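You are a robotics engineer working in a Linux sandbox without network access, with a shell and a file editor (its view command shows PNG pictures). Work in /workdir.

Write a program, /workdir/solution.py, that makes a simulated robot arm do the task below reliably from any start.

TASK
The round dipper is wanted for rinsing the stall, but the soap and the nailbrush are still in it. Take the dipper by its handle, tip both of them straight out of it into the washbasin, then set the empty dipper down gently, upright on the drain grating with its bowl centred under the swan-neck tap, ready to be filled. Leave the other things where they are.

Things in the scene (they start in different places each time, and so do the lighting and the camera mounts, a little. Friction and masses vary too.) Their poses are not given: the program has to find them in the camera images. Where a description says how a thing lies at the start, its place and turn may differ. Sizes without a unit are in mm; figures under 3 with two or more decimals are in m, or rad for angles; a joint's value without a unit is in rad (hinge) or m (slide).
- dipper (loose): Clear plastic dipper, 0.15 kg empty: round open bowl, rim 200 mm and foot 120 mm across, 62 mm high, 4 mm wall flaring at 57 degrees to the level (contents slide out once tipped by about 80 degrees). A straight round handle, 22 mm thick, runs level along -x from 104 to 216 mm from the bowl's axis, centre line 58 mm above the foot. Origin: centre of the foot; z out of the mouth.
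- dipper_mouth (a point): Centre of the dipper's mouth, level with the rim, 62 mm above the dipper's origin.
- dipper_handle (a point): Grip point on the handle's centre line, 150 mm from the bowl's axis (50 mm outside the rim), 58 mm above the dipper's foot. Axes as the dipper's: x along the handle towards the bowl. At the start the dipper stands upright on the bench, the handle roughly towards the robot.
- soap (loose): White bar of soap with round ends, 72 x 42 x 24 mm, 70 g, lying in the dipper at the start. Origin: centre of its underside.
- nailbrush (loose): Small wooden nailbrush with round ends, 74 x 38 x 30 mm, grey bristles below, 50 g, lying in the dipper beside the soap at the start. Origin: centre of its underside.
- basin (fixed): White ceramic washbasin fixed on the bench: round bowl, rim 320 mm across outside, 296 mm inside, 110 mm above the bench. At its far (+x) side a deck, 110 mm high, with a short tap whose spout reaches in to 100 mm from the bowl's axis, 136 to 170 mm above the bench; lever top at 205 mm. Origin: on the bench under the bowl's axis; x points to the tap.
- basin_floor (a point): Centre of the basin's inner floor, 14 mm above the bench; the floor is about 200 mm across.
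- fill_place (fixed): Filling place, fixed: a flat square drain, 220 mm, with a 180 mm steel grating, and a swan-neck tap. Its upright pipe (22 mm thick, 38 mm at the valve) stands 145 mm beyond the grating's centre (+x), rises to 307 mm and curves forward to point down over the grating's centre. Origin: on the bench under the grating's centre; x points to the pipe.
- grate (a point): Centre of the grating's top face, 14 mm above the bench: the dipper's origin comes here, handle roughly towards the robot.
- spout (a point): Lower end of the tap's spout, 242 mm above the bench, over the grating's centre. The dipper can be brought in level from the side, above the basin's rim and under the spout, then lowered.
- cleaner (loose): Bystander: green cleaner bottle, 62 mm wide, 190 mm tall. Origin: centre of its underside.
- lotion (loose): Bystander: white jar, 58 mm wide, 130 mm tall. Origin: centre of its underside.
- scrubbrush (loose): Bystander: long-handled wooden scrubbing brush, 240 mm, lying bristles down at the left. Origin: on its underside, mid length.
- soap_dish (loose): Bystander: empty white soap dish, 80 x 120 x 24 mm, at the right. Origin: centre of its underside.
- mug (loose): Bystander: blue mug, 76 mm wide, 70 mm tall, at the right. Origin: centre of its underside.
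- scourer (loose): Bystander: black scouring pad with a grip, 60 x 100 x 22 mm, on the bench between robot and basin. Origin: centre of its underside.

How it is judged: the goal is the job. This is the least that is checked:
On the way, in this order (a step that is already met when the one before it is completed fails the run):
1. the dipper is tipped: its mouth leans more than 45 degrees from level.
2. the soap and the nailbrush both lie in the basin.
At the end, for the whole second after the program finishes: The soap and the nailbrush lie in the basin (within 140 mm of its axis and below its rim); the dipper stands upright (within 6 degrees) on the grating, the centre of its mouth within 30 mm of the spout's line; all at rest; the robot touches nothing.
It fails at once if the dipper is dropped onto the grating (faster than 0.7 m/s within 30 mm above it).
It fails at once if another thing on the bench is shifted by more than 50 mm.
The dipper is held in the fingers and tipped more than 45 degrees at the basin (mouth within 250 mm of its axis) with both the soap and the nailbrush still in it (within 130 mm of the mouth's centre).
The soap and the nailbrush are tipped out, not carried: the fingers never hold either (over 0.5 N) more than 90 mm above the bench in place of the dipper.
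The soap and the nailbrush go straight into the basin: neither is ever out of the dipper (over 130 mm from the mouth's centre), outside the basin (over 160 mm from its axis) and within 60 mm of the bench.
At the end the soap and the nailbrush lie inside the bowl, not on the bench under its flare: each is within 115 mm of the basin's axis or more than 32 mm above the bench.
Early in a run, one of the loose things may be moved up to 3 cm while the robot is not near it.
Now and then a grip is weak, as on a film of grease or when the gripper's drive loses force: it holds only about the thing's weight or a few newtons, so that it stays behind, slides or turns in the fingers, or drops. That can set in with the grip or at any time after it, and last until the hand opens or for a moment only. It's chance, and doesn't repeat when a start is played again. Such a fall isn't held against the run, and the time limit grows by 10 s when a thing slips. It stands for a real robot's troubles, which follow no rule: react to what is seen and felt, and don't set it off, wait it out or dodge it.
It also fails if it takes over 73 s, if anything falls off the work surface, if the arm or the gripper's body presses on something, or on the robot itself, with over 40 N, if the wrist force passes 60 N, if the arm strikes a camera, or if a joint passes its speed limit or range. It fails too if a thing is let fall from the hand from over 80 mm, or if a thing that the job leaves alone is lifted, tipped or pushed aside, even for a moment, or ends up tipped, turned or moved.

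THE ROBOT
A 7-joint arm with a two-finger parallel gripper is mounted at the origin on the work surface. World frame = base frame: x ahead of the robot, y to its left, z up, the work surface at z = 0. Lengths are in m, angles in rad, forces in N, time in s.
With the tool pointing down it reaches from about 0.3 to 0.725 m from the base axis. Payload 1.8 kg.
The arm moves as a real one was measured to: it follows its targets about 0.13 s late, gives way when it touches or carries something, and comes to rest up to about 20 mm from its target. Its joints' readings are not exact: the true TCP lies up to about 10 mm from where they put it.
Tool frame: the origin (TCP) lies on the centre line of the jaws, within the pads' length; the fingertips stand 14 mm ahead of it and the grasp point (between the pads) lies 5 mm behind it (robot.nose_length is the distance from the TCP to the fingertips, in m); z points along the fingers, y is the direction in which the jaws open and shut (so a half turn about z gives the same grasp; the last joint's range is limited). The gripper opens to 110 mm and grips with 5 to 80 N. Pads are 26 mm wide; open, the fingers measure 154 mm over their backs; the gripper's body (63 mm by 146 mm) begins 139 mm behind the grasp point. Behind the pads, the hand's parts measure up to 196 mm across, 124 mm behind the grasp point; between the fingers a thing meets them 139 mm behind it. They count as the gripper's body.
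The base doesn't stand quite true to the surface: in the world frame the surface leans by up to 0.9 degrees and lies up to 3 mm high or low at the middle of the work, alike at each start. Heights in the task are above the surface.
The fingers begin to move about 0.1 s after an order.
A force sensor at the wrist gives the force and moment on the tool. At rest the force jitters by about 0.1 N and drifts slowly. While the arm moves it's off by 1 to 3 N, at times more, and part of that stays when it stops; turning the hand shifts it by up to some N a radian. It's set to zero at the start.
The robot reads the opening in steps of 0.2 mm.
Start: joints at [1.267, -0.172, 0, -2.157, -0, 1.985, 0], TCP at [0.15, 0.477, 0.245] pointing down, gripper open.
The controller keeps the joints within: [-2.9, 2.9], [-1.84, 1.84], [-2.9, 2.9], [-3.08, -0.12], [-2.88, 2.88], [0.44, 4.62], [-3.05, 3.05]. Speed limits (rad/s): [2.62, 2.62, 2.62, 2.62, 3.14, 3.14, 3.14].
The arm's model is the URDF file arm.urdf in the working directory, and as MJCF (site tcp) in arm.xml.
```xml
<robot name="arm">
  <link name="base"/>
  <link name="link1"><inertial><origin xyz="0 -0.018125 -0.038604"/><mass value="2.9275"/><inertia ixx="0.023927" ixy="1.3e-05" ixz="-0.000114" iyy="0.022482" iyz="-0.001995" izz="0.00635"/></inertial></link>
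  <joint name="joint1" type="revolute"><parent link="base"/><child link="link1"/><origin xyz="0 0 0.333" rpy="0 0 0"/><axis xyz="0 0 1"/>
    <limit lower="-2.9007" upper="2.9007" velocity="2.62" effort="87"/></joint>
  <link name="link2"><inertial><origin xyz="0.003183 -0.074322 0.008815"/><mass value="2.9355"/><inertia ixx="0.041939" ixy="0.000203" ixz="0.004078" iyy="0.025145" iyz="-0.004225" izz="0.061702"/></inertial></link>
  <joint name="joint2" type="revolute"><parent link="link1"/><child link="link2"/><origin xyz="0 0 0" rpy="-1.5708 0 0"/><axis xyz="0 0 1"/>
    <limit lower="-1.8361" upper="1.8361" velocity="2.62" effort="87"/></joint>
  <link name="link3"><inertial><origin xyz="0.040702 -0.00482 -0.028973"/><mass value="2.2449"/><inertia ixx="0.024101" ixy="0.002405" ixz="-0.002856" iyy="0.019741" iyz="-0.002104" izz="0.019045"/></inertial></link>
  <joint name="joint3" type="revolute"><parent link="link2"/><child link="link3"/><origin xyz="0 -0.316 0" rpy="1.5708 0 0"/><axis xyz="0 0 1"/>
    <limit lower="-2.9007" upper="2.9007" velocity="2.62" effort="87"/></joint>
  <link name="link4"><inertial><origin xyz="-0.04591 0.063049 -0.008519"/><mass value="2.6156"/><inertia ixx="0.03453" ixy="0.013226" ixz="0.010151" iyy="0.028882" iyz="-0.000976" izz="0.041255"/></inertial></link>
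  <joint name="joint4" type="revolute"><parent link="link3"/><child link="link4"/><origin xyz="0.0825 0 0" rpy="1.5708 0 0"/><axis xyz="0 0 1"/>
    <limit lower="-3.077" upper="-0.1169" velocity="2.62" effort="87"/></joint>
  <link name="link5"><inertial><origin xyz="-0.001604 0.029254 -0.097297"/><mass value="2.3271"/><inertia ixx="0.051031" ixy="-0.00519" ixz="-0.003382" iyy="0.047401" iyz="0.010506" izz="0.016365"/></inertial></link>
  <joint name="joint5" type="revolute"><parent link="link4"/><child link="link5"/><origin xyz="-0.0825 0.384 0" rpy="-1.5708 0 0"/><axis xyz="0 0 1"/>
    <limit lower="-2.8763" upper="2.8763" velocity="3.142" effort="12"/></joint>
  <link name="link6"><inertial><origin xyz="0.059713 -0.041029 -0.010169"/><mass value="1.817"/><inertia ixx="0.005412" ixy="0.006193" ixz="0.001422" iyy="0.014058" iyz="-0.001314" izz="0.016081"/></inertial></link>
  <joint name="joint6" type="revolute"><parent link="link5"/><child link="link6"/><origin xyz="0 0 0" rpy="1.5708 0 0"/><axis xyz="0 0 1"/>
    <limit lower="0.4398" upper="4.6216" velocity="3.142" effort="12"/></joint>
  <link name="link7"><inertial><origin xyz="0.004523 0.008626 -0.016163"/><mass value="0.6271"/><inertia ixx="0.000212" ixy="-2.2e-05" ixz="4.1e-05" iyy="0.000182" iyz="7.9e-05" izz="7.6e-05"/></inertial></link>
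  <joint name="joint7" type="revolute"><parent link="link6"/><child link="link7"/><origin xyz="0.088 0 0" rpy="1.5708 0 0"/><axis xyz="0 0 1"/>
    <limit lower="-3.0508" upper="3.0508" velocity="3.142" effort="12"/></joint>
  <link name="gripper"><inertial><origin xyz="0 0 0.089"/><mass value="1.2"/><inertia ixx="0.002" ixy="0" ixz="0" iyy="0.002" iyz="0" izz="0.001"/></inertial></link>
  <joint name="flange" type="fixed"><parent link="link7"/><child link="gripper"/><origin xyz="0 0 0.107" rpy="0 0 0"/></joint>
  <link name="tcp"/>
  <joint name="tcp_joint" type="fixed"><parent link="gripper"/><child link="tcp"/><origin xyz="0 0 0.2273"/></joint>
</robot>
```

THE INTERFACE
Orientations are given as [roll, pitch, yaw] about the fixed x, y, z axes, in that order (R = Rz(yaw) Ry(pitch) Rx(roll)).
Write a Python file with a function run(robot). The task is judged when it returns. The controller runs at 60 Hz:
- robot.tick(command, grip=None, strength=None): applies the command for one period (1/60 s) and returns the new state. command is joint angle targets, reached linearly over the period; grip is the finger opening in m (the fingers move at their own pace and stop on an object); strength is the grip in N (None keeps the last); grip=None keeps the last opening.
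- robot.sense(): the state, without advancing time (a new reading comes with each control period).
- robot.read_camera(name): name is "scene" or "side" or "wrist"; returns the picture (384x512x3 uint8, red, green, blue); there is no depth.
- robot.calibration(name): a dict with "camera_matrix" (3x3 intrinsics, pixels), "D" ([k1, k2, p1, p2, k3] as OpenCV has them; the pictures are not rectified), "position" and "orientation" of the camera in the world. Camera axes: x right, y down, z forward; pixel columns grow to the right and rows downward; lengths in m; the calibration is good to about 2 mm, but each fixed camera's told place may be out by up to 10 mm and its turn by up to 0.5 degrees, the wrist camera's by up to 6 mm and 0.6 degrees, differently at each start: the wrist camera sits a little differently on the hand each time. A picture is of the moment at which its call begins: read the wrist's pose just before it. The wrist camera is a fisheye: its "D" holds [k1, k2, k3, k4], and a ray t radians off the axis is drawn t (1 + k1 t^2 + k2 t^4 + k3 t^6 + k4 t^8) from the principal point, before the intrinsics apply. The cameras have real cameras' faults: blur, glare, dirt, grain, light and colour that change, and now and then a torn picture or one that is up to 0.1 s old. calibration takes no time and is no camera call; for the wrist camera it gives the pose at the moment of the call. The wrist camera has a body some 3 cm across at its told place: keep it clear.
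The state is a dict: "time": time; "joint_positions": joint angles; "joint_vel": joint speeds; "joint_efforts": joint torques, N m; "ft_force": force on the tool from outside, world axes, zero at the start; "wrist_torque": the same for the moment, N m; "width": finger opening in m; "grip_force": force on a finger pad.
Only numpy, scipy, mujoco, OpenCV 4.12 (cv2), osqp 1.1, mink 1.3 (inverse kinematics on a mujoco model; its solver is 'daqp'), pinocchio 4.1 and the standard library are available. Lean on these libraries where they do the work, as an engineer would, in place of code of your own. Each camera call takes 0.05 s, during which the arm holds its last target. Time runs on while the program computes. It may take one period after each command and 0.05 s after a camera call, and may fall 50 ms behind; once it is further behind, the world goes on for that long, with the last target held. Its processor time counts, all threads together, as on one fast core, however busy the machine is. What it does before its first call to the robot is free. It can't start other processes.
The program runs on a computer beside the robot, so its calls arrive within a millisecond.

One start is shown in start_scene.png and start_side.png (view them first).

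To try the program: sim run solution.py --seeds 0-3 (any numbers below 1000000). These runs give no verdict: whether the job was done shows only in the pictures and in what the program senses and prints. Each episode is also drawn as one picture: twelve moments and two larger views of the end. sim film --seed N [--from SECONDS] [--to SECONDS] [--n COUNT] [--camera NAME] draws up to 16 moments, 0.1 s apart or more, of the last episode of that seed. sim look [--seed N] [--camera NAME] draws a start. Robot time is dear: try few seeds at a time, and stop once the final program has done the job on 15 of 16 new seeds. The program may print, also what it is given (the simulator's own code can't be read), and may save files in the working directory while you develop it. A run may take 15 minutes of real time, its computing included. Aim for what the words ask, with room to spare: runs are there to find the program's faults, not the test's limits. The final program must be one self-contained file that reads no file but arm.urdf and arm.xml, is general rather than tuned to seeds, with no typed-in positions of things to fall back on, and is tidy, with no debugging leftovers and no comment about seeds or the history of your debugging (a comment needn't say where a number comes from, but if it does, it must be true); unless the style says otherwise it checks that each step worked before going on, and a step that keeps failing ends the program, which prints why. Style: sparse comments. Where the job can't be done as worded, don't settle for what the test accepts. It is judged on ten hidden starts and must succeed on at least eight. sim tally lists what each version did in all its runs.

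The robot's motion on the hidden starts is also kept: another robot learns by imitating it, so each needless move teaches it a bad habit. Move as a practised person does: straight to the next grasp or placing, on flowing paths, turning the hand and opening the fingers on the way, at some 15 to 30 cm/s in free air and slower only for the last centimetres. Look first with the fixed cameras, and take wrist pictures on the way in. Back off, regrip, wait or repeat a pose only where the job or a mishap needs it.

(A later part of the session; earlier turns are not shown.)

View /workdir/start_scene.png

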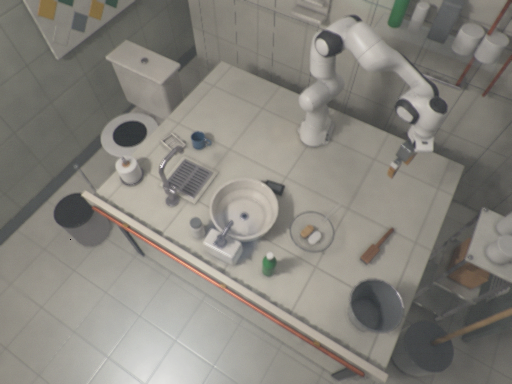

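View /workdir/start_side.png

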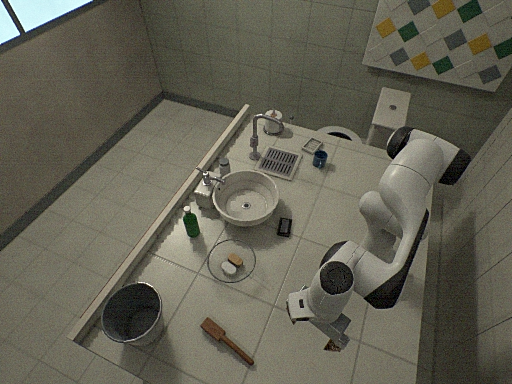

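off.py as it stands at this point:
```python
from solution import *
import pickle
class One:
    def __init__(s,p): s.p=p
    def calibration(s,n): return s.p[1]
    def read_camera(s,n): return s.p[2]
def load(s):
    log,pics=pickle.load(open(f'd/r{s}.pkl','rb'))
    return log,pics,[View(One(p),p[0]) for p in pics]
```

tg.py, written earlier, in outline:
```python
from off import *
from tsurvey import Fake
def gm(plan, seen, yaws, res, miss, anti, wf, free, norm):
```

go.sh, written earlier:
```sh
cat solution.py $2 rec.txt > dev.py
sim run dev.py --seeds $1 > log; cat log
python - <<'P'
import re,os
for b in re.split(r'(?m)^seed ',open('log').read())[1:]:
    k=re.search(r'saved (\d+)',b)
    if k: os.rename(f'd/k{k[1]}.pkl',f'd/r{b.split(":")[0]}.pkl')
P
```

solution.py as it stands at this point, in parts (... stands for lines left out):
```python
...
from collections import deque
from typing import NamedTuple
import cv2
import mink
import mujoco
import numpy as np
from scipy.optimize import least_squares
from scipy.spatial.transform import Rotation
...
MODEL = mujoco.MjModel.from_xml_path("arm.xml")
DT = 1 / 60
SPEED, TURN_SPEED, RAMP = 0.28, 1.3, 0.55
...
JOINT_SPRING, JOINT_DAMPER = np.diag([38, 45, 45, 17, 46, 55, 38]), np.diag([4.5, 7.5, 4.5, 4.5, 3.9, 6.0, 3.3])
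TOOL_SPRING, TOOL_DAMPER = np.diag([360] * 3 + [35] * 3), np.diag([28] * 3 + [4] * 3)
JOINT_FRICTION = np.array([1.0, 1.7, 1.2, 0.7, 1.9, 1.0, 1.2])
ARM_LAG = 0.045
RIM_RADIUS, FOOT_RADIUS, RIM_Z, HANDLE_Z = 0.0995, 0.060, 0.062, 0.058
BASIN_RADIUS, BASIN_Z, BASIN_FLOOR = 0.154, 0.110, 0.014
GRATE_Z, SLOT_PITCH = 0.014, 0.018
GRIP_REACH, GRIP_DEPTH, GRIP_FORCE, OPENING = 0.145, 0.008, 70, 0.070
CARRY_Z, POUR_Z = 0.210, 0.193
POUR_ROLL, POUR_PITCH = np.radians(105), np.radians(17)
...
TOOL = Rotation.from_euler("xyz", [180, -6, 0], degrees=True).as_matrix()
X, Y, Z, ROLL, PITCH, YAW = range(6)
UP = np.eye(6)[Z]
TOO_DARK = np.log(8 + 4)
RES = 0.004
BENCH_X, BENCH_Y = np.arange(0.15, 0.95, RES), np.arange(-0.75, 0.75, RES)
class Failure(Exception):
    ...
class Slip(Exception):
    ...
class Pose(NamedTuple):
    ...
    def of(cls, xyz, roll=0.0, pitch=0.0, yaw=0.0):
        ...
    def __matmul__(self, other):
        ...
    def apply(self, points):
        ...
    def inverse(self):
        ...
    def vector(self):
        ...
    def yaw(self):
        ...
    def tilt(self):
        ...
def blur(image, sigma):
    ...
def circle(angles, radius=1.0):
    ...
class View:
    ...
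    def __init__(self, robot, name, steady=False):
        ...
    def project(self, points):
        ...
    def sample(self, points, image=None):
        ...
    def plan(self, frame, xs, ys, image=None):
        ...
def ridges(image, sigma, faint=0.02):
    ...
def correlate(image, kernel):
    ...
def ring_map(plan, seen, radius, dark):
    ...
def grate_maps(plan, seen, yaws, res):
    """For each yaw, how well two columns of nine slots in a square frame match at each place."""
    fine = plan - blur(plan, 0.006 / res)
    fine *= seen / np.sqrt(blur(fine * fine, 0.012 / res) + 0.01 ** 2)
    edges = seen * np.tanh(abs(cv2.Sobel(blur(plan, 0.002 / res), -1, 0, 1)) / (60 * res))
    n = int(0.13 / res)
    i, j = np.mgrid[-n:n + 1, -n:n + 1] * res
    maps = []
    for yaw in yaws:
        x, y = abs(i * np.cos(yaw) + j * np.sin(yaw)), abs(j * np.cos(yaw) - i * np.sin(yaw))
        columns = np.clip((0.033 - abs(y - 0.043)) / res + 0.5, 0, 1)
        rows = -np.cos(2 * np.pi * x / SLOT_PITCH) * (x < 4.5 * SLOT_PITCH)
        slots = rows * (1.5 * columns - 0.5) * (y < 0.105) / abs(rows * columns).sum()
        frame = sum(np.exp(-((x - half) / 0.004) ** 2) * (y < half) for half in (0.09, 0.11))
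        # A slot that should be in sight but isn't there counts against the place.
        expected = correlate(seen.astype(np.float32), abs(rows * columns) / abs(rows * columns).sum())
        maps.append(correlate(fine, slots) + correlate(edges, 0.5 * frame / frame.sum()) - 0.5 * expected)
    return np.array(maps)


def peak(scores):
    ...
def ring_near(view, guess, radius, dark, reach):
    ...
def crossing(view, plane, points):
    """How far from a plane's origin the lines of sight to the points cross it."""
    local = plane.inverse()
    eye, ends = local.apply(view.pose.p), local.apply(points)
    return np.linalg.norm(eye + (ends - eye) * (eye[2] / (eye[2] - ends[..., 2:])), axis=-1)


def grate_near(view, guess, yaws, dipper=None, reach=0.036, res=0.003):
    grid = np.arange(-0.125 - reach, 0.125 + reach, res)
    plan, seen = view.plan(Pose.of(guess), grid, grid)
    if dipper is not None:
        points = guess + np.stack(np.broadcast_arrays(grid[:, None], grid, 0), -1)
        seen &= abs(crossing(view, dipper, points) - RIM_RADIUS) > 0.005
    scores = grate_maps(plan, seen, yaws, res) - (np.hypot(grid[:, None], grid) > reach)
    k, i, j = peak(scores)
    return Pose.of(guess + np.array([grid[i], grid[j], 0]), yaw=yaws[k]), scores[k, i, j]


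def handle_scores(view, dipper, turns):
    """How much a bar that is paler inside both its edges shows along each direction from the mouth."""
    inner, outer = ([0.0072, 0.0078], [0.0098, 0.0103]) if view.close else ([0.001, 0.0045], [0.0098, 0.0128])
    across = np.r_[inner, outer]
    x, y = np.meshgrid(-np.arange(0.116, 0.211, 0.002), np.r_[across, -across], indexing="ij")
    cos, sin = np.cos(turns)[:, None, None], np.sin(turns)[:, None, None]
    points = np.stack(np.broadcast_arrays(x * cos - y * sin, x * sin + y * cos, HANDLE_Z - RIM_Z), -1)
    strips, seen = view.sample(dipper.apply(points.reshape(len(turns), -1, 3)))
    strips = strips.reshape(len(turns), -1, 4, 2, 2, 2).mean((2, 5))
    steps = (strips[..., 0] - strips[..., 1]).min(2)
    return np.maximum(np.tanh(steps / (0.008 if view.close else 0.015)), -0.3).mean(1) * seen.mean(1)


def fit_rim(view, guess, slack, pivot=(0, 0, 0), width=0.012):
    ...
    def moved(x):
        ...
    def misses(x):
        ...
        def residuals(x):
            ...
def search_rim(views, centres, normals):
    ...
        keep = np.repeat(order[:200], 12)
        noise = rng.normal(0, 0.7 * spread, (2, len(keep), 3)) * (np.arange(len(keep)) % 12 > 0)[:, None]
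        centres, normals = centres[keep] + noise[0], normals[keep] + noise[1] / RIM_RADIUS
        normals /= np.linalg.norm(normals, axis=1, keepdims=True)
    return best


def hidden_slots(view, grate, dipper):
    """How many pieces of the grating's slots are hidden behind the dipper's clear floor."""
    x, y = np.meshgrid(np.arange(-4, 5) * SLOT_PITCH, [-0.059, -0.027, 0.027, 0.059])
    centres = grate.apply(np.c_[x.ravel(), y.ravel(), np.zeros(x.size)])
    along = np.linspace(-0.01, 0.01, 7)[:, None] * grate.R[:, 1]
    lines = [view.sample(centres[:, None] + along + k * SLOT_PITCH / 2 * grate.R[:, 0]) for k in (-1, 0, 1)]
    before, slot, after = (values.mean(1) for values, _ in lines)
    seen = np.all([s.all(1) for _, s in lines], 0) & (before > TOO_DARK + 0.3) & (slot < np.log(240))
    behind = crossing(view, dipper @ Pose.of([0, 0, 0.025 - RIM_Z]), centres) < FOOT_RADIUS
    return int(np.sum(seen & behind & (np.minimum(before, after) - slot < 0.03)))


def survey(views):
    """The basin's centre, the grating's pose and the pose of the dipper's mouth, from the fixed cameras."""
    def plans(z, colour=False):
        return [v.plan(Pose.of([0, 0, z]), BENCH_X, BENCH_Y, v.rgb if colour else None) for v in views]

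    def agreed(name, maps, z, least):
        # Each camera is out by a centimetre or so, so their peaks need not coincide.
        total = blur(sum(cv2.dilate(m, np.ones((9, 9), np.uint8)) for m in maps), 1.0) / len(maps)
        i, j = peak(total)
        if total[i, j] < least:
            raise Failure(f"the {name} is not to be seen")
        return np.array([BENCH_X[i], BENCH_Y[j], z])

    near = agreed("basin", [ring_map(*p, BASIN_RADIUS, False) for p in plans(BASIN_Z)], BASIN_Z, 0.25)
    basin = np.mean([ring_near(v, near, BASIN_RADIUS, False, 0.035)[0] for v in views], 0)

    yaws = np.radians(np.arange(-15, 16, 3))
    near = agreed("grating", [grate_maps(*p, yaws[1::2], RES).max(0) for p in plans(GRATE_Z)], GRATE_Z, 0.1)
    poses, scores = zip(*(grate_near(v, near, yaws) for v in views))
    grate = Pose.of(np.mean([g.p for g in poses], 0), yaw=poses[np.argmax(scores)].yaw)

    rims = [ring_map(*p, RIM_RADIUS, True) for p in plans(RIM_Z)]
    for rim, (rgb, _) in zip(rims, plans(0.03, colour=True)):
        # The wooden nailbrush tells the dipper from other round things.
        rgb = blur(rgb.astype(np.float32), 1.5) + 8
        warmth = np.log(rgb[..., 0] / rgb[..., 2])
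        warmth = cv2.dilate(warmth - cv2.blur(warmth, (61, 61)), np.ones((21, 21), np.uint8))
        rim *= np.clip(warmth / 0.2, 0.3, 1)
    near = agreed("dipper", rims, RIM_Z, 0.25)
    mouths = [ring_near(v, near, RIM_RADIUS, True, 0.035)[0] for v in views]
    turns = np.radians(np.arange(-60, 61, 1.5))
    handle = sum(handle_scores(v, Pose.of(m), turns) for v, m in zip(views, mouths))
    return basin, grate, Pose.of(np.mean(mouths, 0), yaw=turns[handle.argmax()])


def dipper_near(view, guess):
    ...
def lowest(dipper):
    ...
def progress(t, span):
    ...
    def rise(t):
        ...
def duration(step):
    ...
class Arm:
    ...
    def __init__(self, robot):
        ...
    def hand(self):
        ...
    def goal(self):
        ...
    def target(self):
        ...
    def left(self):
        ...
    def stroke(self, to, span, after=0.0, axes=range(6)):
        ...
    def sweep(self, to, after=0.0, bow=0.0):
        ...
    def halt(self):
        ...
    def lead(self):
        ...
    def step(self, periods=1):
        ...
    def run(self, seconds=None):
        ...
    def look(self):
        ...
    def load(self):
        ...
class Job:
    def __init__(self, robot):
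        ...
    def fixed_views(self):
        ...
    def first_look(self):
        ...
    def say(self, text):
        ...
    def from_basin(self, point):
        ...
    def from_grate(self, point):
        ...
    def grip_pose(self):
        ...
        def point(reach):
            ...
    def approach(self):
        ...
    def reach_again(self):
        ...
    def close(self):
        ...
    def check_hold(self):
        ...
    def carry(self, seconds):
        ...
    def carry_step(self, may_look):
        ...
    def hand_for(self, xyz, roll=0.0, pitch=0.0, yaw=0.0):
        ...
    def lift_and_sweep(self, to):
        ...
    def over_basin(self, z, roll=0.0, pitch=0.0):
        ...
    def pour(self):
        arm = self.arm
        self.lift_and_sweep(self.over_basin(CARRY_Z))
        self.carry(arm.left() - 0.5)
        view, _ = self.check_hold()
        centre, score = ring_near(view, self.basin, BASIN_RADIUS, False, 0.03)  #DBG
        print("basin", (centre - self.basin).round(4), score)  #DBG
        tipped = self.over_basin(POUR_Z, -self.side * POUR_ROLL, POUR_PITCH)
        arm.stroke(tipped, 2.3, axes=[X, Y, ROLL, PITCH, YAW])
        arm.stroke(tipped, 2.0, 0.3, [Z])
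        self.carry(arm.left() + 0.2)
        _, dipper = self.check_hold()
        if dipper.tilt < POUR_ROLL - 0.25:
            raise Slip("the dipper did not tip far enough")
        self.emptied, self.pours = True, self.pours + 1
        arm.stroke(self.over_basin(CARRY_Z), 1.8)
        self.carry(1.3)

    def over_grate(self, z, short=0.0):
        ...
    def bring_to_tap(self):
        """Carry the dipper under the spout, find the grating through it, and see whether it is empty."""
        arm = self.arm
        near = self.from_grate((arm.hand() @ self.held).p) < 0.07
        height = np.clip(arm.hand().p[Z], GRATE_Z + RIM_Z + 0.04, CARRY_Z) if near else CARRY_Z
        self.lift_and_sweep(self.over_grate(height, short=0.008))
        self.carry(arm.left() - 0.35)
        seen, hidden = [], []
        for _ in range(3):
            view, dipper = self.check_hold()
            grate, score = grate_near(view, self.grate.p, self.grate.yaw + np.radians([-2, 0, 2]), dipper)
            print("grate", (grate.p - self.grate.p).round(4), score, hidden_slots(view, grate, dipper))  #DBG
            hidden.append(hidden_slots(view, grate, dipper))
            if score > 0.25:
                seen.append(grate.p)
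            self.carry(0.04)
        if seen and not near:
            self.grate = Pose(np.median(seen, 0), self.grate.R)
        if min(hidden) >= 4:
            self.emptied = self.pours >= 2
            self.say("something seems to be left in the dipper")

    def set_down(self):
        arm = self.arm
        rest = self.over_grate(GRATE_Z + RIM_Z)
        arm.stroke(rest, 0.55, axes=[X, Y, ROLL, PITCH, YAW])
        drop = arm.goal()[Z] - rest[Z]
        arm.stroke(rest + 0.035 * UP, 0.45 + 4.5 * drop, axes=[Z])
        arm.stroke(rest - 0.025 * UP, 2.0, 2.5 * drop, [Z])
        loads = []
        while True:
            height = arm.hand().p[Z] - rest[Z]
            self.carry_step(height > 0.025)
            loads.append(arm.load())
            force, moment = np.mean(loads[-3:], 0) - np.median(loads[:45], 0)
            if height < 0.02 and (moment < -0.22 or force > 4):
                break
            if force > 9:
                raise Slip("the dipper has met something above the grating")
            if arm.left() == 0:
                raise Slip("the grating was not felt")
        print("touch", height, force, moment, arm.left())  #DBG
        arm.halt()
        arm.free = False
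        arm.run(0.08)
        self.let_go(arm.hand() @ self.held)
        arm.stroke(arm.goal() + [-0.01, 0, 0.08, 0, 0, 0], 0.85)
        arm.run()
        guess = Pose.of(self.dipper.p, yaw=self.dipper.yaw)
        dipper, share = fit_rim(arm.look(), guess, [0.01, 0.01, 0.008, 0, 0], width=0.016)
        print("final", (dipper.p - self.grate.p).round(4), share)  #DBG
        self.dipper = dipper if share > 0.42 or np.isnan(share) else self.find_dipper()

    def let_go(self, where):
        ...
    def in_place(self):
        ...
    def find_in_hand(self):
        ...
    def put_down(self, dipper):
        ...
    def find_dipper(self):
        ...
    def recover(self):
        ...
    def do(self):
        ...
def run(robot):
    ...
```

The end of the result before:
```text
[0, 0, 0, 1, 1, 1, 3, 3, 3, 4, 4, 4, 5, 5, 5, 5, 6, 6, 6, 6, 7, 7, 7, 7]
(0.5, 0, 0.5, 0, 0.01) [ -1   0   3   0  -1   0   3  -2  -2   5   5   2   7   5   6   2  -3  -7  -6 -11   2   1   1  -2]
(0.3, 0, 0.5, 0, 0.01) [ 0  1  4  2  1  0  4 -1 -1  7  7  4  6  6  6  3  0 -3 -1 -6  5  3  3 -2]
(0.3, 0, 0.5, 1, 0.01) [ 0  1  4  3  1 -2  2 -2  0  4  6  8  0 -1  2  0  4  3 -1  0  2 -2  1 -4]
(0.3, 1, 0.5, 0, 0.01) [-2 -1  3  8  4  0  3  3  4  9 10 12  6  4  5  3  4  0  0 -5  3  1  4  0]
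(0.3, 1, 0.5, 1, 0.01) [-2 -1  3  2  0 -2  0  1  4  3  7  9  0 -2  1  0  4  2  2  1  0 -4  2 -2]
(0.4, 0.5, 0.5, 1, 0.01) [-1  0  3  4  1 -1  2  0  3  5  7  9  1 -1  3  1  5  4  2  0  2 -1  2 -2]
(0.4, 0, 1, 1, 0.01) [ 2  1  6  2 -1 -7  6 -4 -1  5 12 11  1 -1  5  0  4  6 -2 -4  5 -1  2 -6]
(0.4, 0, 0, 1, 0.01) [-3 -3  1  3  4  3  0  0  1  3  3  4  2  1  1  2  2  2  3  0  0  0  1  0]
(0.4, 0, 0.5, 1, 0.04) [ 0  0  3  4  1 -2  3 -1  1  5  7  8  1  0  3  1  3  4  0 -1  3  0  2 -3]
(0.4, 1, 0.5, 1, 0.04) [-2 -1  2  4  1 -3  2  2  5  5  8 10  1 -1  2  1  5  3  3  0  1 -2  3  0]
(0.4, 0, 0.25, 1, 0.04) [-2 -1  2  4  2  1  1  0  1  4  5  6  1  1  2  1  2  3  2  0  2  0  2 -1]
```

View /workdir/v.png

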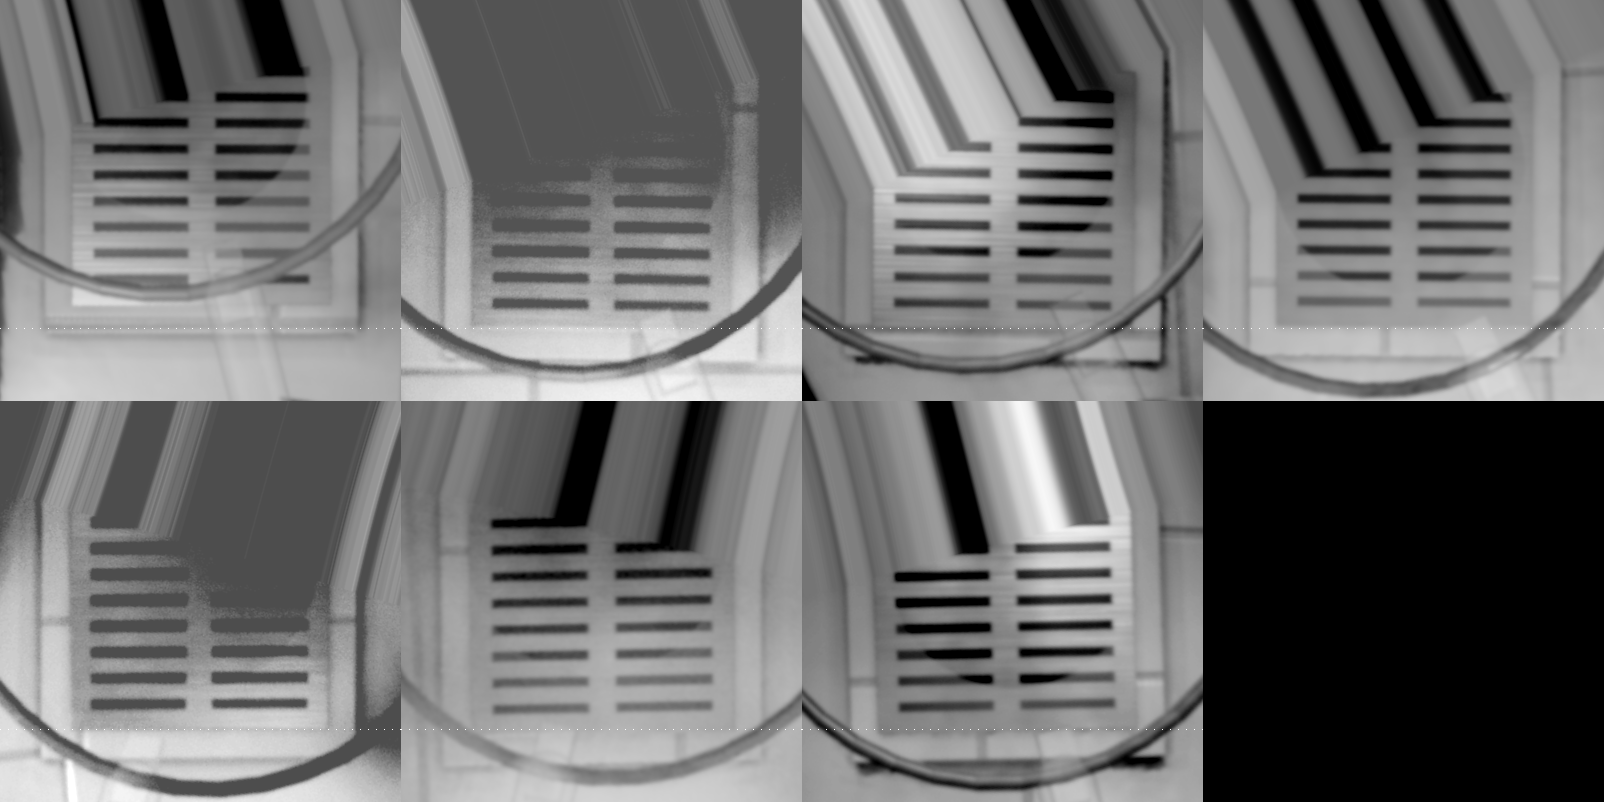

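```bash
cd /workdir; python - <<'E'
s=open('solution.py').read()
def rep(a,b,new):
    global s
    i=s.index(a);j=s.index(b,i) if b else len(s);s=s[:i]+new+s[j:]
rep("        # A slot that should","    return np.array(maps)","        maps.append(correlate(fine, slots) + correlate(edges, 0.5 * frame / frame.sum()))\n")
s=s.replace("plans(GRATE_Z)], GRATE_Z, 0.1)","plans(GRATE_Z)], GRATE_Z, 0.45)")
rep("def grate_near","def handle_scores",'''def grate_near(view, guess, yaws, reach, res=0.003):
    grid = np.arange(-0.125 - reach, 0.125 + reach, res)
    scores = grate_maps(*view.plan(Pose.of(guess), grid, grid), yaws, res) * (np.hypot(grid[:, None], grid) < reach)
    k, i, j = peak(scores)
    return Pose.of(guess + np.array([grid[i], grid[j], 0]), yaw=yaws[k]), scores[k, i, j]


''')
s=s.replace("grate_near(v, near, yaws)","grate_near(v, near, yaws, 0.04)")
rep("def hidden_slots","def survey",'''def slot_pieces(view, grate, dipper, rows):
    """Centres of six pieces of each row of slots, whether each can be seen, and whether it shows as a slot."""
    x, y = np.meshgrid(np.multiply(rows, SLOT_PITCH), [-0.064, -0.043, -0.022, 0.022, 0.043, 0.064])
    centres = grate.apply(np.c_[x.ravel(), y.ravel(), np.zeros(x.size)])
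    along = np.linspace(-0.007, 0.007, 9)[:, None] * grate.R[:, 1]
    lines = [view.sample(centres[:, None] + along + k * SLOT_PITCH / 2 * grate.R[:, 0]) for k in (-1, 0, 1)]
    before, slot, after = (values.mean(1) for values, _ in lines)
    seen = np.all([s.all(1) for _, s in lines], 0) & (after > TOO_DARK) & (slot < np.log(240))
    seen &= abs(crossing(view, dipper, centres) - RIM_RADIUS) > 0.008
    return centres, seen, np.minimum(before, after) - slot > 0.04


def grate_through(view, guess, dipper):
    """The grating seen through the held dipper, or None. Its nearest slot tells which row is which."""
    grate, score = grate_near(view, guess.p, guess.yaw + np.radians([-2, 0, 2]), 0.026)
    if score < 0.5:
        return None

    def votes(row):
        _, seen, slot = slot_pieces(view, grate, dipper, [row])
        return np.sum(seen & slot) - np.sum(seen & ~slot)

    rows = 1 if votes(-4) < 0 else -1 if votes(-5) > 0 else 0
    return grate @ Pose.of([rows * SLOT_PITCH, 0, 0])


def hidden_slots(view, grate, dipper):
    """How many pieces of the grating's slots are hidden by something on the dipper's clear floor."""
    centres, seen, slot = slot_pieces(view, grate, dipper, range(-4, 5))
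    behind = crossing(view, dipper @ Pose.of([0, 0, 0.025 - RIM_Z]), centres) < FOOT_RADIUS
    return np.sum(seen & behind & ~slot)


''')
rep("            grate, score = grate_near(view, self.grate.p","    def set_down",'''            grate = grate_through(view, self.grate, dipper)
            print("grate", grate and (grate.p - self.grate.p).round(4), hidden_slots(view, grate or self.grate, dipper))  #DBG
            hidden.append(hidden_slots(view, grate or self.grate, dipper))
            if grate is not None:
                seen.append(grate.p)
            self.carry(0.04)
        if seen and not near:
            self.grate = Pose(np.median(seen, 0), self.grate.R)
        if min(hidden) >= 6:
            self.emptied = self.pours >= 2
            self.say("something seems to be left in the dipper")

''')
rep("        view, _ = self.check_hold()\n        centre","        tipped =",'''        view, _ = self.check_hold()
        centre, score = ring_near(view, self.basin, BASIN_RADIUS, False, 0.025)
        print("basin", (centre - self.basin).round(4), score)  #DBG
        if score > 0.15:
            # The fixed cameras misplace the grating much as they do the basin.
            shift = 0.8 * (centre - self.basin)
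            self.basin, self.grate = self.basin + shift, Pose(self.grate.p + shift, self.grate.R)
            arm.stroke(self.over_basin(CARRY_Z), 0.7)
''')
open('solution.py','w').write(s)
E
cat > tg.py <<'E'
from off import *
np.set_printoptions(precision=2,suppress=True,linewidth=220)
def handof(v):
    h=v.pose@Pose.of([.075,-.001,-.206+.008],*np.radians([-12.98,0,90])).inverse();return Pose(h.p,h.R@TOOL.T)
if __name__=='__main__':
 for s,g,gy in ((0,[.527,.486],.05),(1,[.545,.371],0),(3,[.549,.451],-.05),(4,[.535,.406],-.05),(5,[.495,-.387],-.1),(6,[.613,-.334],-.05),(7,[.570,.332],.05)):
    log,pics,V=load(s);g=np.r_[g,.014];n=0
    for v in V[6:]:
        if not v.close: continue
        h=handof(v)
        if np.linalg.norm(h.apply([.145,0,0])[:2]-g[:2])<.05 and h.p[2]>.16:
            d,sh=fit_rim(v,h@Pose.of([.147,0,.004]),[.01,.01,.01,0,0],width=.02)
            if sh<.5: continue
            o=[]
            for dx in (-.015,0,.015):
                G=grate_through(v,Pose.of(g+[dx,0,0],yaw=gy),d);o.append(G and ((1000*(G.p-g)[:2]).round().astype(int).tolist(),int(hidden_slots(v,G,d))))
            print(s,o)
E
python tg.py
```

```text
0 [([-1, 2], 0), ([-1, 2], 0), ([-1, 2], 0)]
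0 [([-1, -1], 0), ([-1, -1], 0), ([-1, -1], 0)]
0 [([-1, -1], 0), ([-1, -1], 0), ([-1, -1], 0)]
1 [([-1, -1], 0), ([-1, -1], 0), ([-1, -1], 0)]
1 [([-1, -1], 0), ([-1, -1], 0), ([-1, -1], 0)]
1 [([2, 2], 0), ([2, 2], 0), ([2, 2], 0)]
3 [([-19, -1], 0), ([-19, -1], 0), ([-19, 0], 0)]
3 [([-19, -1], 0), ([-19, -1], 0), ([-19, 0], 0)]
3 [([-19, 0], 0), ([-19, 0], 0), ([-19, 0], 0)]
4 [([2, 1], 0), ([2, 1], 0), ([2, 2], 0)]
4 [([2, 1], 0), ([2, 1], 0), ([2, -1], 0)]
4 [([5, -1], 0), ([5, -1], 0), ([5, -1], 0)]
5 [([-16, 5], 0), ([-16, 5], 0), ([2, 2], 0)]
5 [([-16, 5], 0), ([-16, 5], 0), ([2, 2], 0)]
5 [([-16, 5], 0), ([-16, 5], 0), ([-16, 4], 0)]
5 [([-16, 5], 0), ([-16, 5], 0), ([2, 2], 0)]
6 [([-1, -1], 0), ([-1, -1], 0), ([-1, -1], 0)]
6 [([-1, -2], 0), ([-1, -2], 0), ([-1, -1], 0)]
6 [([-1, 1], 0), ([-1, 1], 0), ([-1, 2], 0)]
6 [([-1, 2], 0), ([-1, 2], 0), ([-1, 2], 0)]
7 [([-1, 1], 0), ([-1, 1], 0), ([-1, 2], 0)]
7 [([-1, 1], 0), ([-1, 1], 0), ([-1, -1], 0)]
7 [([-1, -2], 0), ([-1, -2], 0), ([-1, -1], 0)]
7 [([-1, -1], 0), ([-1, -1], 0), ([-1, -1], 0)]
```

```bash
cd /workdir; python - <<'E'
from tg import *
for s,g,gy,idx in ((3,[.549,.451],-.05,(-5,-4,-3)),(5,[.495,-.387],-.1,(-6,-5,-4)),(1,[.545,.371],0,(-4,)),(6,[.613,-.334],-.05,(-4,))):
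    log,pics,V=load(s);G=Pose.of([*g,.014],yaw=gy)
    for i in idx[:2]:
        p,_=V[i].plan(G,np.arange(-.117,-.04,.003),np.array([-.064,-.043,-.022,0,.022,.064]));print(s,i);print((100*(p-p[-1]).T).round().astype(int))
E
```

```text
3 -5
[[ -65 -106  -77  -38  -34  -34  -26  -30  -51  -52  -31  -22  -19  -23  -57  -87  -46  -15   -9  -15  -44  -86  -48   -3   -7    0]
 [ -64 -104  -86  -39  -33  -33  -28  -30  -47  -55  -30  -18  -20  -22  -41  -84  -57  -16  -10  -12  -35  -83  -54   -3   -6    0]
 [ -86  -91  -79  -36  -29  -29  -25  -26  -43  -59  -31  -17  -18  -19  -35  -82  -65  -18   -9  -12  -30  -82  -61   -5   -1    0]
 [ -49  -92 -101  -96  -79  -71  -91  -89  -65  -65  -32  -18  -17  -18  -14  -10  -14  -14  -10   -6   -8   -8   -3    1   -5    0]
 [ -53  -99 -108  -37  -16  -16  -13  -11  -27  -65  -82  -80  -69  -66  -84 -100  -98  -40  -12   -6  -20  -82  -75  -13   -3    0]
 [ -29 -111 -154  -42   -8   -7   -6   -4  -17  -49  -38  -19  -17  -12  -28 -106 -113  -39   -9   -7   -6   -5   -4   -3   -2    0]]
3 -4
[[-12 -28  -7   4   1  14  16  11   4   6  10  12  11   5 -32 -39   0   7   8   1 -36 -41  -9   3   3   0]
 [-19 -13  -5  18  20  20  20   9  -3   0   7  10   8   3 -33 -42  -8   4   6   1 -32 -42 -12   2  -1   0]
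 [-19 -44 -28   6   8   8   8  -1 -16 -14  -6  -2  -4  -7 -37 -52 -18  -2  -1  -6 -37 -62 -35  -1  -4   0]
 [-54 -72 -57 -19 -14 -15 -13 -17 -33 -36 -24 -20 -21 -21 -20 -21 -20 -19 -14 -18 -14  -7  -8  -5  -5   0]
 [-56 -75 -67 -19 -13 -12 -10 -12 -30 -38 -24 -19 -16 -20 -45 -80 -50 -18 -10 -13 -41 -77 -44  -6  -2   0]
 [-78 -48 -35 -44 -10  -7  -5   0 -16 -34 -18 -16 -12 -15 -33 -79 -58 -14  -6  -8 -28 -74 -54  -4  -1   0]]
5 -6
[[-56 -56 -55  13  34  36  37  38  32  23  39  36  34  32  -4 -56 -46  25  25  21 -18 -56 -56  -8   0   0]
 [  7  26  20  43  49  46  46  45  43  36  45  44  43  39  -7 -57 -50  25  26  21 -29 -57 -57   3   6   0]
 [ 52  39  32  57  61  61  60  58  51  39  50  50  50  47   0 -49 -27  39  35  34 -19 -49 -49   8   8   0]
 [ 46  36  28  52  55  55  55  54  46  33  39  40  41  39  34  34  30  29  29  27  19  13   0   9   1   0]
 [ 59  47  40  64  68  69  67  65  58  44  44  45  46  39 -18 -44 -33  29  32  20 -37 -44 -44   2   7   0]
 [ 47  30  35  56  56  57  56  51  42  20  14   9   7   1 -53 -62 -50  -2  -7  -6 -50 -62 -62  -5   0   0]]
5 -5
[[-60   3   3  23  31  32  33  33  25  18  31  31  27  29 -15 -73 -59  14  16  10 -34 -73 -73 -10  -4   0]
 [ 47  33  23  44  52  50  53  49  43  36  47  46  43  42   1 -57 -36  32  33  26 -23 -57 -54   8  11   0]
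 [ 47  33  28  51  59  57  56  56  51  38  46  45  47  42  -2 -55 -33  33  34  28 -35 -55 -55   9  12   0]
 [ 46  32  28  52  58  56  55  52  45  31  35  37  39  34  31  28  28  29  26  21  22  17  10   7   9   0]
 [ 47  32  29  52  56  58  55  53  46  28  26  29  31  22 -28 -55 -43  14  18  12 -44 -55 -55  -4   4   0]
 [-32 -60  -3  47  50  50  51  49  43  25   4   8   7  -6 -61 -61 -51  -3  -6  -3 -56 -61 -54  -9   3   0]]
1 -4
[[-18 -29  29  67  60  67  68  65  63  55  47  37  27  14 -46 -46  16  21  19   1 -51 -52   5  19  21   0]
 [-14  42  61  67  63  64  60  53  47  43  32  34  34  13 -45 -44   9  21  20  12 -49 -50  -4  21  11   0]
 [ 56  54  61  60  62  61  61  56  54  67  47  49  45  35 -29 -36  13  24  33  26 -36 -37 -13  28  15   0]
 [ 56  51  56  68  67  67  64  62  58  59  37  35  29  28  23  24  16  10  12  13  13  22  13   7   0   0]
 [ 60  54  53  68  65  66  64  61  57  59  38  36  37  27 -38 -47 -21  12  12  11 -42 -47 -32  10  -1   0]
 [  9 -24 -32  53  72  72  71  71  63  63  44  39  45  30 -19 -32 -30  13  20  11 -17 -32 -31   1   5   0]]
6 -4
[[-49 -58 -40   9  20  20  19  17  13  10  12  11  12   5 -36 -43  -1  11  10   5 -32 -42 -14   6   5   0]
 [-57 -32  13  19  18  18  17  14  10   7   7   9   8  -1 -42 -40   0   6   7   0 -38 -44  -9   4   3   0]
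 [-61 -11  17  18  18  17  16  13  12  10   9   9  11  -5 -43 -34   6  10   9  -4 -40 -38   0  12   9   0]
 [-71 -30   5   7   4   5   3   1  -1  -6  -7  -6  -3  -2  -2  -1  -2   0  -1  -2  -3  -4  -2   0  -1   0]
 [  7  -4  13  35  33  35  37  36  33  27  26  23  20  -8 -33  -9  18  21  18  -1 -29 -17  16  17  18   0]
 [ 30  44  41  13  -2  -8  -9  13  33  26  25  24  19 -13 -29   7  23  23  22  -5 -30   0  22  22  24   0]]
```

```bash
cd /workdir; python - <<'E'
s=open('solution.py').read()
def rep(a,b,new):
    global s
    i=s.index(a);j=s.index(b,i) if b else len(s);s=s[:i]+new+s[j:]
rep("def slot_pieces","def grate_through",'''def slot_pieces(view, grate, dipper, rows):
    """Centres of six pieces of each row of slots, whether each can be seen, and whether it shows as a slot."""
    x, y = (a.ravel() for a in np.meshgrid(np.multiply(rows, SLOT_PITCH), [-0.064, -0.043, -0.022, 0.022, 0.043, 0.064]))

    def grey(x, y, half):
        values, seen = view.sample(grate.apply(np.c_[x, y, 0 * x])[:, None] + np.linspace(-half, half, 9)[:, None] * grate.R[:, 1])
        return np.where(seen.all(1), values.mean(1), np.nan)

    before, slot, after = (grey(x + k * SLOT_PITCH / 2, y, 0.007) for k in (-1, 0, 1))
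    bar, margin = grey(x, 0 * y, 0.003), grey(x, 0.083 * np.sign(y), 0.003)
    around = np.min([before, after, bar + (margin - bar) * abs(y) / 0.083], 0)
    centres = grate.apply(np.c_[x, y, 0 * x])
    seen = (around > TOO_DARK) & (slot < np.log(240)) & (abs(crossing(view, dipper, centres) - RIM_RADIUS) > 0.008)
    return centres, seen, around - slot > 0.08


''')
open('solution.py','w').write(s)
E
python tg.py
```

```text
0 [([-1, 2], 0), ([-1, 2], 0), ([-1, 2], 0)]
0 [([-1, -1], 0), ([-1, -1], 0), ([-1, -1], 0)]
0 [([-1, -1], 0), ([-1, -1], 0), ([-1, -1], 0)]
1 [([-1, -1], 0), ([-1, -1], 0), ([-1, -1], 0)]
1 [([-1, -1], 0), ([-1, -1], 0), ([-1, -1], 0)]
1 [([2, 2], 0), ([2, 2], 0), ([2, 2], 0)]
3 [([-1, -2], 0), ([-1, -2], 0), ([-1, -1], 0)]
3 [([-1, -2], 0), ([-1, -2], 0), ([-1, -1], 0)]
3 [([-1, -1], 0), ([-1, -1], 0), ([-1, -1], 0)]
4 [([2, 1], 0), ([2, 1], 0), ([2, 2], 0)]
4 [([2, 1], 0), ([2, 1], 0), ([2, -1], 0)]
4 [([5, -1], 0), ([5, -1], 0), ([5, -1], 0)]
5 [([2, 3], 0), ([2, 3], 0), ([2, 2], 0)]
5 [([2, 3], 0), ([2, 3], 0), ([2, 2], 0)]
5 [([2, 3], 0), ([2, 3], 0), ([2, 2], 0)]
5 [([2, 3], 0), ([2, 3], 0), ([2, 2], 0)]
6 [([-1, -1], 0), ([-1, -1], 0), ([-1, -1], 0)]
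6 [([-1, -2], 0), ([-1, -2], 0), ([-1, -1], 0)]
6 [([-1, 1], 0), ([-1, 1], 0), ([-1, 2], 0)]
6 [([-1, 2], 0), ([-1, 2], 0), ([-1, 2], 0)]
7 [([-1, 1], 0), ([-1, 1], 0), ([-1, 2], 0)]
7 [([-1, 1], 0), ([-1, 1], 0), ([-1, -1], 0)]
7 [([-1, -2], 0), ([-1, -2], 0), ([-1, -1], 0)]
7 [([-1, -1], 0), ([-1, -1], 0), ([-1, -1], 0)]
```

```bash
cd /workdir; cat > inj.sh <<'E'
# usage: inj.sh seeds "{seed:(delay,length)}"
python - "$2" <<'P'
import sys,pickle
c=eval(sys.argv[1]);o={int(abs(pickle.load(open(f'd/p{s}.pkl','rb'))['scene'][0]['position'][0])*1e7)%100000:v for s,v in c.items()}
open('inj.txt','w').write('''
_CASES=%r
_do=run
class _Weak:
    def __init__(s,r): s.r=r; s.t0=None; s.done=False; s.t=0; s.case=_CASES[int(abs(r.calibration('scene')['position'][0])*1e7)%%100000]
    def __getattr__(s,n): return getattr(s.r,n)
    def tick(s,c,g=None,f=None):
        if s.t0 is not None and g and g>.03: s.done=True
        weak=s.t0 is not None and not s.done and 0<=s.t-s.t0-s.case[0]<s.case[1]
        st=dict(s.r.tick(c,g,5 if weak else f)); s.t=st['time']
        if s.t0 is None and st['grip_force']>50: s.t0=s.t; print('WEAK at',s.t+s.case[0])
        if s.t0 is not None and not s.done and st['width']>.01 and s.t-s.t0<s.case[0]+s.case[1]+.3: st['grip_force']=f
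        return st
def run(robot): _do(_Weak(robot))
'''%o)
P
sh go.sh $1 inj.txt
E
sh inj.sh 8-11 "{8:(0,99),9:(.8,99),10:(2.0,99),11:(6.4,99)}"
```

```text
seed 8: ran (19.88 s, 0.25 s of it while the program computed)
  peaks (forces smoothed over 0.04 s; joint_speed as a share of its limit): {'wrist_N': 6.16, 'joint_speed': 0.51}
  printed:
    [ 0.563 -0.067  0.11 ] [ 0.55  -0.448  0.014  0.     0.    -0.052] [ 0.576  0.234  0.062  0.     0.    -0.471]
    seen [ 0.5696  0.2488  0.0649  0.      0.     -0.48  ]
    seen [ 0.5699  0.2505  0.0643  0.      0.     -0.4712]
    seen [ 0.5701  0.25    0.0667  0.      0.     -0.4843]
    WEAK at 3.575
    held [ 0.1452  0.0004  0.004   0.0012 -0.0026  0.    ] 0.9090909090909091
    hold 4.44 0.52 [ -3.8   0.9 -10.7  -0.6   3.8  -0. ]
    hold 4.84 0.30 [-1.8  4.2 -4.8  1.   2.   0. ]
    hold 4.91 0.52 [-12.1  -0.4  24.9   0.2  -9.7  -0. ]
      4.9 s  the dipper has turned in the fingers
    in hand [ 0.09  -0.003 -0.116  0.036  0.923 -0.002] 0.5555555555555556
    found [ 0.492  0.207  0.064  0.     0.    -0.367]
    held [ 1.449e-01  1.000e-04  3.800e-03  3.000e-04 -5.500e-03 -0.000e+00] 0.8064516129032258
    basin [0.001 0.005 0.   ] 0.2524254
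    grate [0.005  0.0047 0.    ] 0
    grate [0.005 0.005 0.   ] 0
    grate [0.005 0.008 0.   ] 0
    touch 0.0020732980616574997 4.1322405249879175 -0.14797779574585576 0.7850000000000108
    final [ 0.0053 -0.0014  0.0725] 0.5945945945945946
     18.5 s  done: the dipper stands 5 mm from the grating's centre
    saved 40607
seed 9: ran (11.45 s, 1.0 s of it while the program computed)
  peaks (forces smoothed over 0.04 s; joint_speed as a share of its limit): {'wrist_N': 21.37, 'joint_speed': 0.45}
  printed:
    [ 0.539 -0.021  0.11 ] [ 0.488 -0.336  0.014  0.     0.     0.105] [ 0.456  0.292  0.062  0.     0.    -0.079]
    seen [ 0.4595  0.2804  0.0663  0.      0.     -0.0873]
    seen [ 0.4592  0.2812  0.067   0.      0.     -0.0785]
    seen [ 0.4591  0.2814  0.0671  0.      0.     -0.0829]
    WEAK at 4.0167
    held [ 0.1448 -0.0024  0.004   0.0033 -0.0031  0.    ] 1.0
    hold 4.08 1.00 [ -0.5  -0.9 -20.7   1.8   7.7   0.1]
    hold 4.15 0.55 [ -0.6  -2.6 -10.1   0.    3.8   0. ]
    hold 4.55 0.64 [-13.6  -3.1 -13.8  -0.9   5.7  -0. ]
    hold 4.95 0.18 [-0.2 -1.5  1.3 -0.2 -0.5  0. ]
    hold 5.02 0.27 [ -4.8  -0.5 -22.2  -0.4   8.6  -0. ]
      5.0 s  the dipper has turned in the fingers
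    in hand [ 0.004  0.008 -0.175 -2.694  1.541  3.106] 0.3055555555555556
    search [ 0.54  -0.038 -0.003  0.049  0.138  0.   ] [ 0.54  -0.048 -0.004  0.065  0.109  0.139] 0.9166666666666666 0.994558100376631 -0.07343702319817166
    search [ 0.542 -0.039 -0.006  0.073  0.141  0.   ] [ 0.542 -0.044 -0.002  0.021  0.111 -0.081] 0.5957446808510638 0.9122534308322092 -0.06997913149386782
    search [ 0.541 -0.039 -0.008  0.074  0.158  0.   ] [ 0.541 -0.044 -0.001  0.005  0.12  -0.072] 0.6122448979591837 0.743283943083012 -0.06933243553979015
    Stopped: the dipper can't be found again.
    saved 35130
seed 10: ran (36.48 s, 1.42 s of it while the program computed)
  peaks (forces smoothed over 0.04 s; joint_speed as a share of its limit): {'wrist_N': 5.18, 'joint_speed': 0.52}
  printed:
    [0.557 0.077 0.11 ] [0.504 0.455 0.014 0.    0.    0.052] [ 0.582 -0.28   0.062  0.     0.     0.026]
    seen [ 0.584  -0.2948  0.0674  0.      0.      0.0087]
    seen [ 0.5837 -0.2945  0.0661  0.      0.      0.0175]
    seen [ 0.5837 -0.2946  0.0654  0.      0.      0.0218]
    WEAK at 7.2083
    held [ 0.1438  0.0011  0.0017 -0.001  -0.0027 -0.    ] 1.0
    hold 7.28 0.85 [ -0.    0.  -21.2   0.9   8.2   0.1]
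    hold 7.34 0.48 [ -0.4   0.6 -16.2   0.7   6.    0. ]
    hold 7.41 0.36 [-2.9 -2.1  5.6 -0.4 -1.9  0. ]
    hold 7.47 0.42 [-1.4  3.  16.3  0.2 -6.3 -0. ]
      7.5 s  the dipper has turned in the fingers
    in hand [ 0.118  0.004 -0.093 -0.145  0.675  0.01 ] 0.9838709677419355
    search [ 0.516  0.068  0.08  -0.097  0.253  0.   ] [ 0.518  0.065  0.091 -0.086  0.247  0.109] 0.6857142857142857 2.2850099260841192 0.015266327116403022
    found [ 0.518  0.065  0.091 -0.086  0.247  0.109]
    held [ 0.1497  0.0002  0.0038 -0.0473  0.0004 -0.    ] 0.8333333333333334
    basin [-0.003 -0.011  0.   ] 0.19572267
    hold 12.32 0.74 [  1.5  -4.5 -23.    0.4   9.1   0. ]
    hold 13.59 0.90 [  1.4  -4.2  29.8   1.2 -11.   -0.1]
    hold 13.66 0.97 [  1.4  -4.2  29.8   1.3 -11.1  -0.1]
     13.7 s  the dipper has turned in the fingers
    in hand [ 0.046 -0.    -0.216 -0.246  1.398  0.014] 0.19444444444444445
    search [ 0.524  0.069  0.102 -0.089  0.105 -0.   ] [ 0.528  0.065  0.115 -0.069  0.126  0.139] 1.0 2.1003665528958475 0.04516047103905646
    found [ 0.528  0.065  0.115 -0.069  0.126  0.139]
    held [ 0.1597 -0.0005 -0.0072 -0.0379  0.0099  0.    ] 0.9259259259259259
    hold 19.13 1.00 [  0.5   2.7 -16.6   3.6   5.8   0.2]
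    basin [0.001 0.001 0.   ] 0.20381784
    hold 19.93 0.79 [ -1.2   2.5 -26.6  -0.2   9.2  -0. ]
    hold 20.00 0.83 [ -0.9   2.2 -24.8  -0.5   8.4  -0. ]
     20.0 s  the dipper has turned in the fingers
    in hand [ 6.400e-02 -3.300e-02 -2.010e-01  9.800e-02  1.293e+00 -1.000e-03] 0.19444444444444445
    search [ 0.531  0.105  0.092 -0.243  0.075  0.   ] [ 0.524  0.099  0.088 -0.291  0.21   0.31 ] 0.4230769230769231 1.9115383847859058 0.008761147867462654
    search [ 0.532  0.103  0.091 -0.229  0.087  0.   ] [ 0.531  0.102  0.099 -0.205  0.142  0.42 ] 0.8292682926829268 1.571927530523483 0.02458969235821669
    found [ 0.531  0.102  0.099 -0.205  0.142  0.42 ]
    held [ 0.1741 -0.0031  0.0083 -0.1082 -0.003  -0.    ] 0.6818181818181818
    basin [0.001 0.001 0.   ] 0.21115975
    hold 30.48 0.73 [-3.1  1.3 27.1  0.3 -8.8 -0. ]
    hold 31.90 0.64 [ -0.1   2.8 -13.9  -0.1   4.4  -0. ]
    grate [-0.004  0.008  0.   ] 0
    hold 32.00 0.59 [ 0.3  1.7  2.3 -0.3 -0.7  0. ]
    grate [-0.004  0.005  0.   ] 0
    hold 32.10 0.50 [-0.7  3.2 22.  -0.1 -7.   0. ]
    hold 32.17 0.55 [-0.6  2.3 15.  -0.1 -4.7  0. ]
    grate [-0.004  0.005  0.   ] 0
    hold 32.57 0.45 [ 0.3  1.4  8.9  0.1 -2.8 -0. ]
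    hold 32.97 0.50 [ 0.2  1.6 -7.2 -0.2  2.4 -0. ]
    touch -0.0014521657627413476 1.4727997030086954 -0.22454971396974868 0.7016666666667462
    final [0.0015 0.0007 0.0699] 0.4642857142857143
     35.1 s  done: the dipper stands 2 mm from the grating's centre
    saved 14824
seed 11: ran (20.01 s, 0.53 s of it while the program computed)
  peaks (forces smoothed over 0.04 s; joint_speed as a share of its limit): {'wrist_N': 4.67, 'joint_speed': 0.58}
  printed:
    [ 0.523 -0.119  0.11 ] [ 0.471 -0.45   0.014  0.     0.    -0.052] [ 0.596  0.232  0.062  0.     0.    -0.314]
    seen [ 0.5899  0.2361  0.0658  0.      0.     -0.3491]
    seen [ 0.59    0.2372  0.064   0.      0.     -0.3491]
    seen [ 0.588   0.2383  0.0504  0.      0.     -0.3491]
    WEAK at 10.05
    held [ 0.1449 -0.0004  0.0017  0.0005 -0.0026 -0.    ] 0.9696969696969697
    basin [-0.007  0.013  0.   ] 0.26368797
    hold 10.13 0.94 [ -1.2   0.6 -22.7   2.3   8.3   0.2]
    hold 10.20 0.48 [ -2.1   3.2 -18.2  -0.3   7.   -0. ]
     10.2 s  the dipper has turned in the fingers
    in hand [ 0.015  0.021 -0.123  0.499  1.499 -0.008] 0.19444444444444445
    search [ 0.491 -0.104  0.113  0.05   0.108 -0.   ] [ 0.489 -0.104  0.111  0.021  0.123 -0.149] 0.8 3.0616916038291206 0.04190611653289329
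    found [ 0.489 -0.104  0.111  0.021  0.123 -0.149]
    held [ 0.156  -0.0009  0.0015  0.0184  0.0061 -0.    ] 1.0
    grate [ 0.002 -0.013  0.   ] 0
    grate [ 0.002 -0.013  0.   ] 0
    grate [ 0.002 -0.013  0.   ] 0
    touch 0.004888948361335729 1.1670953098540444 -0.2231000902012163 0.8349999999999653
    final [ 0.0009 -0.003   0.0658] 0.8571428571428571
     18.7 s  done: the dipper stands 3 mm from the grating's centre
    saved 23895
seed 8 drawn, picture: /workdir/pics/film_36_8.png
seed 9 drawn, picture: /workdir/pics/film_36_9.png
seed 10 drawn, picture: /workdir/pics/film_36_10.png
seed 11 drawn, picture: /workdir/pics/film_36_11.png
4 run
```

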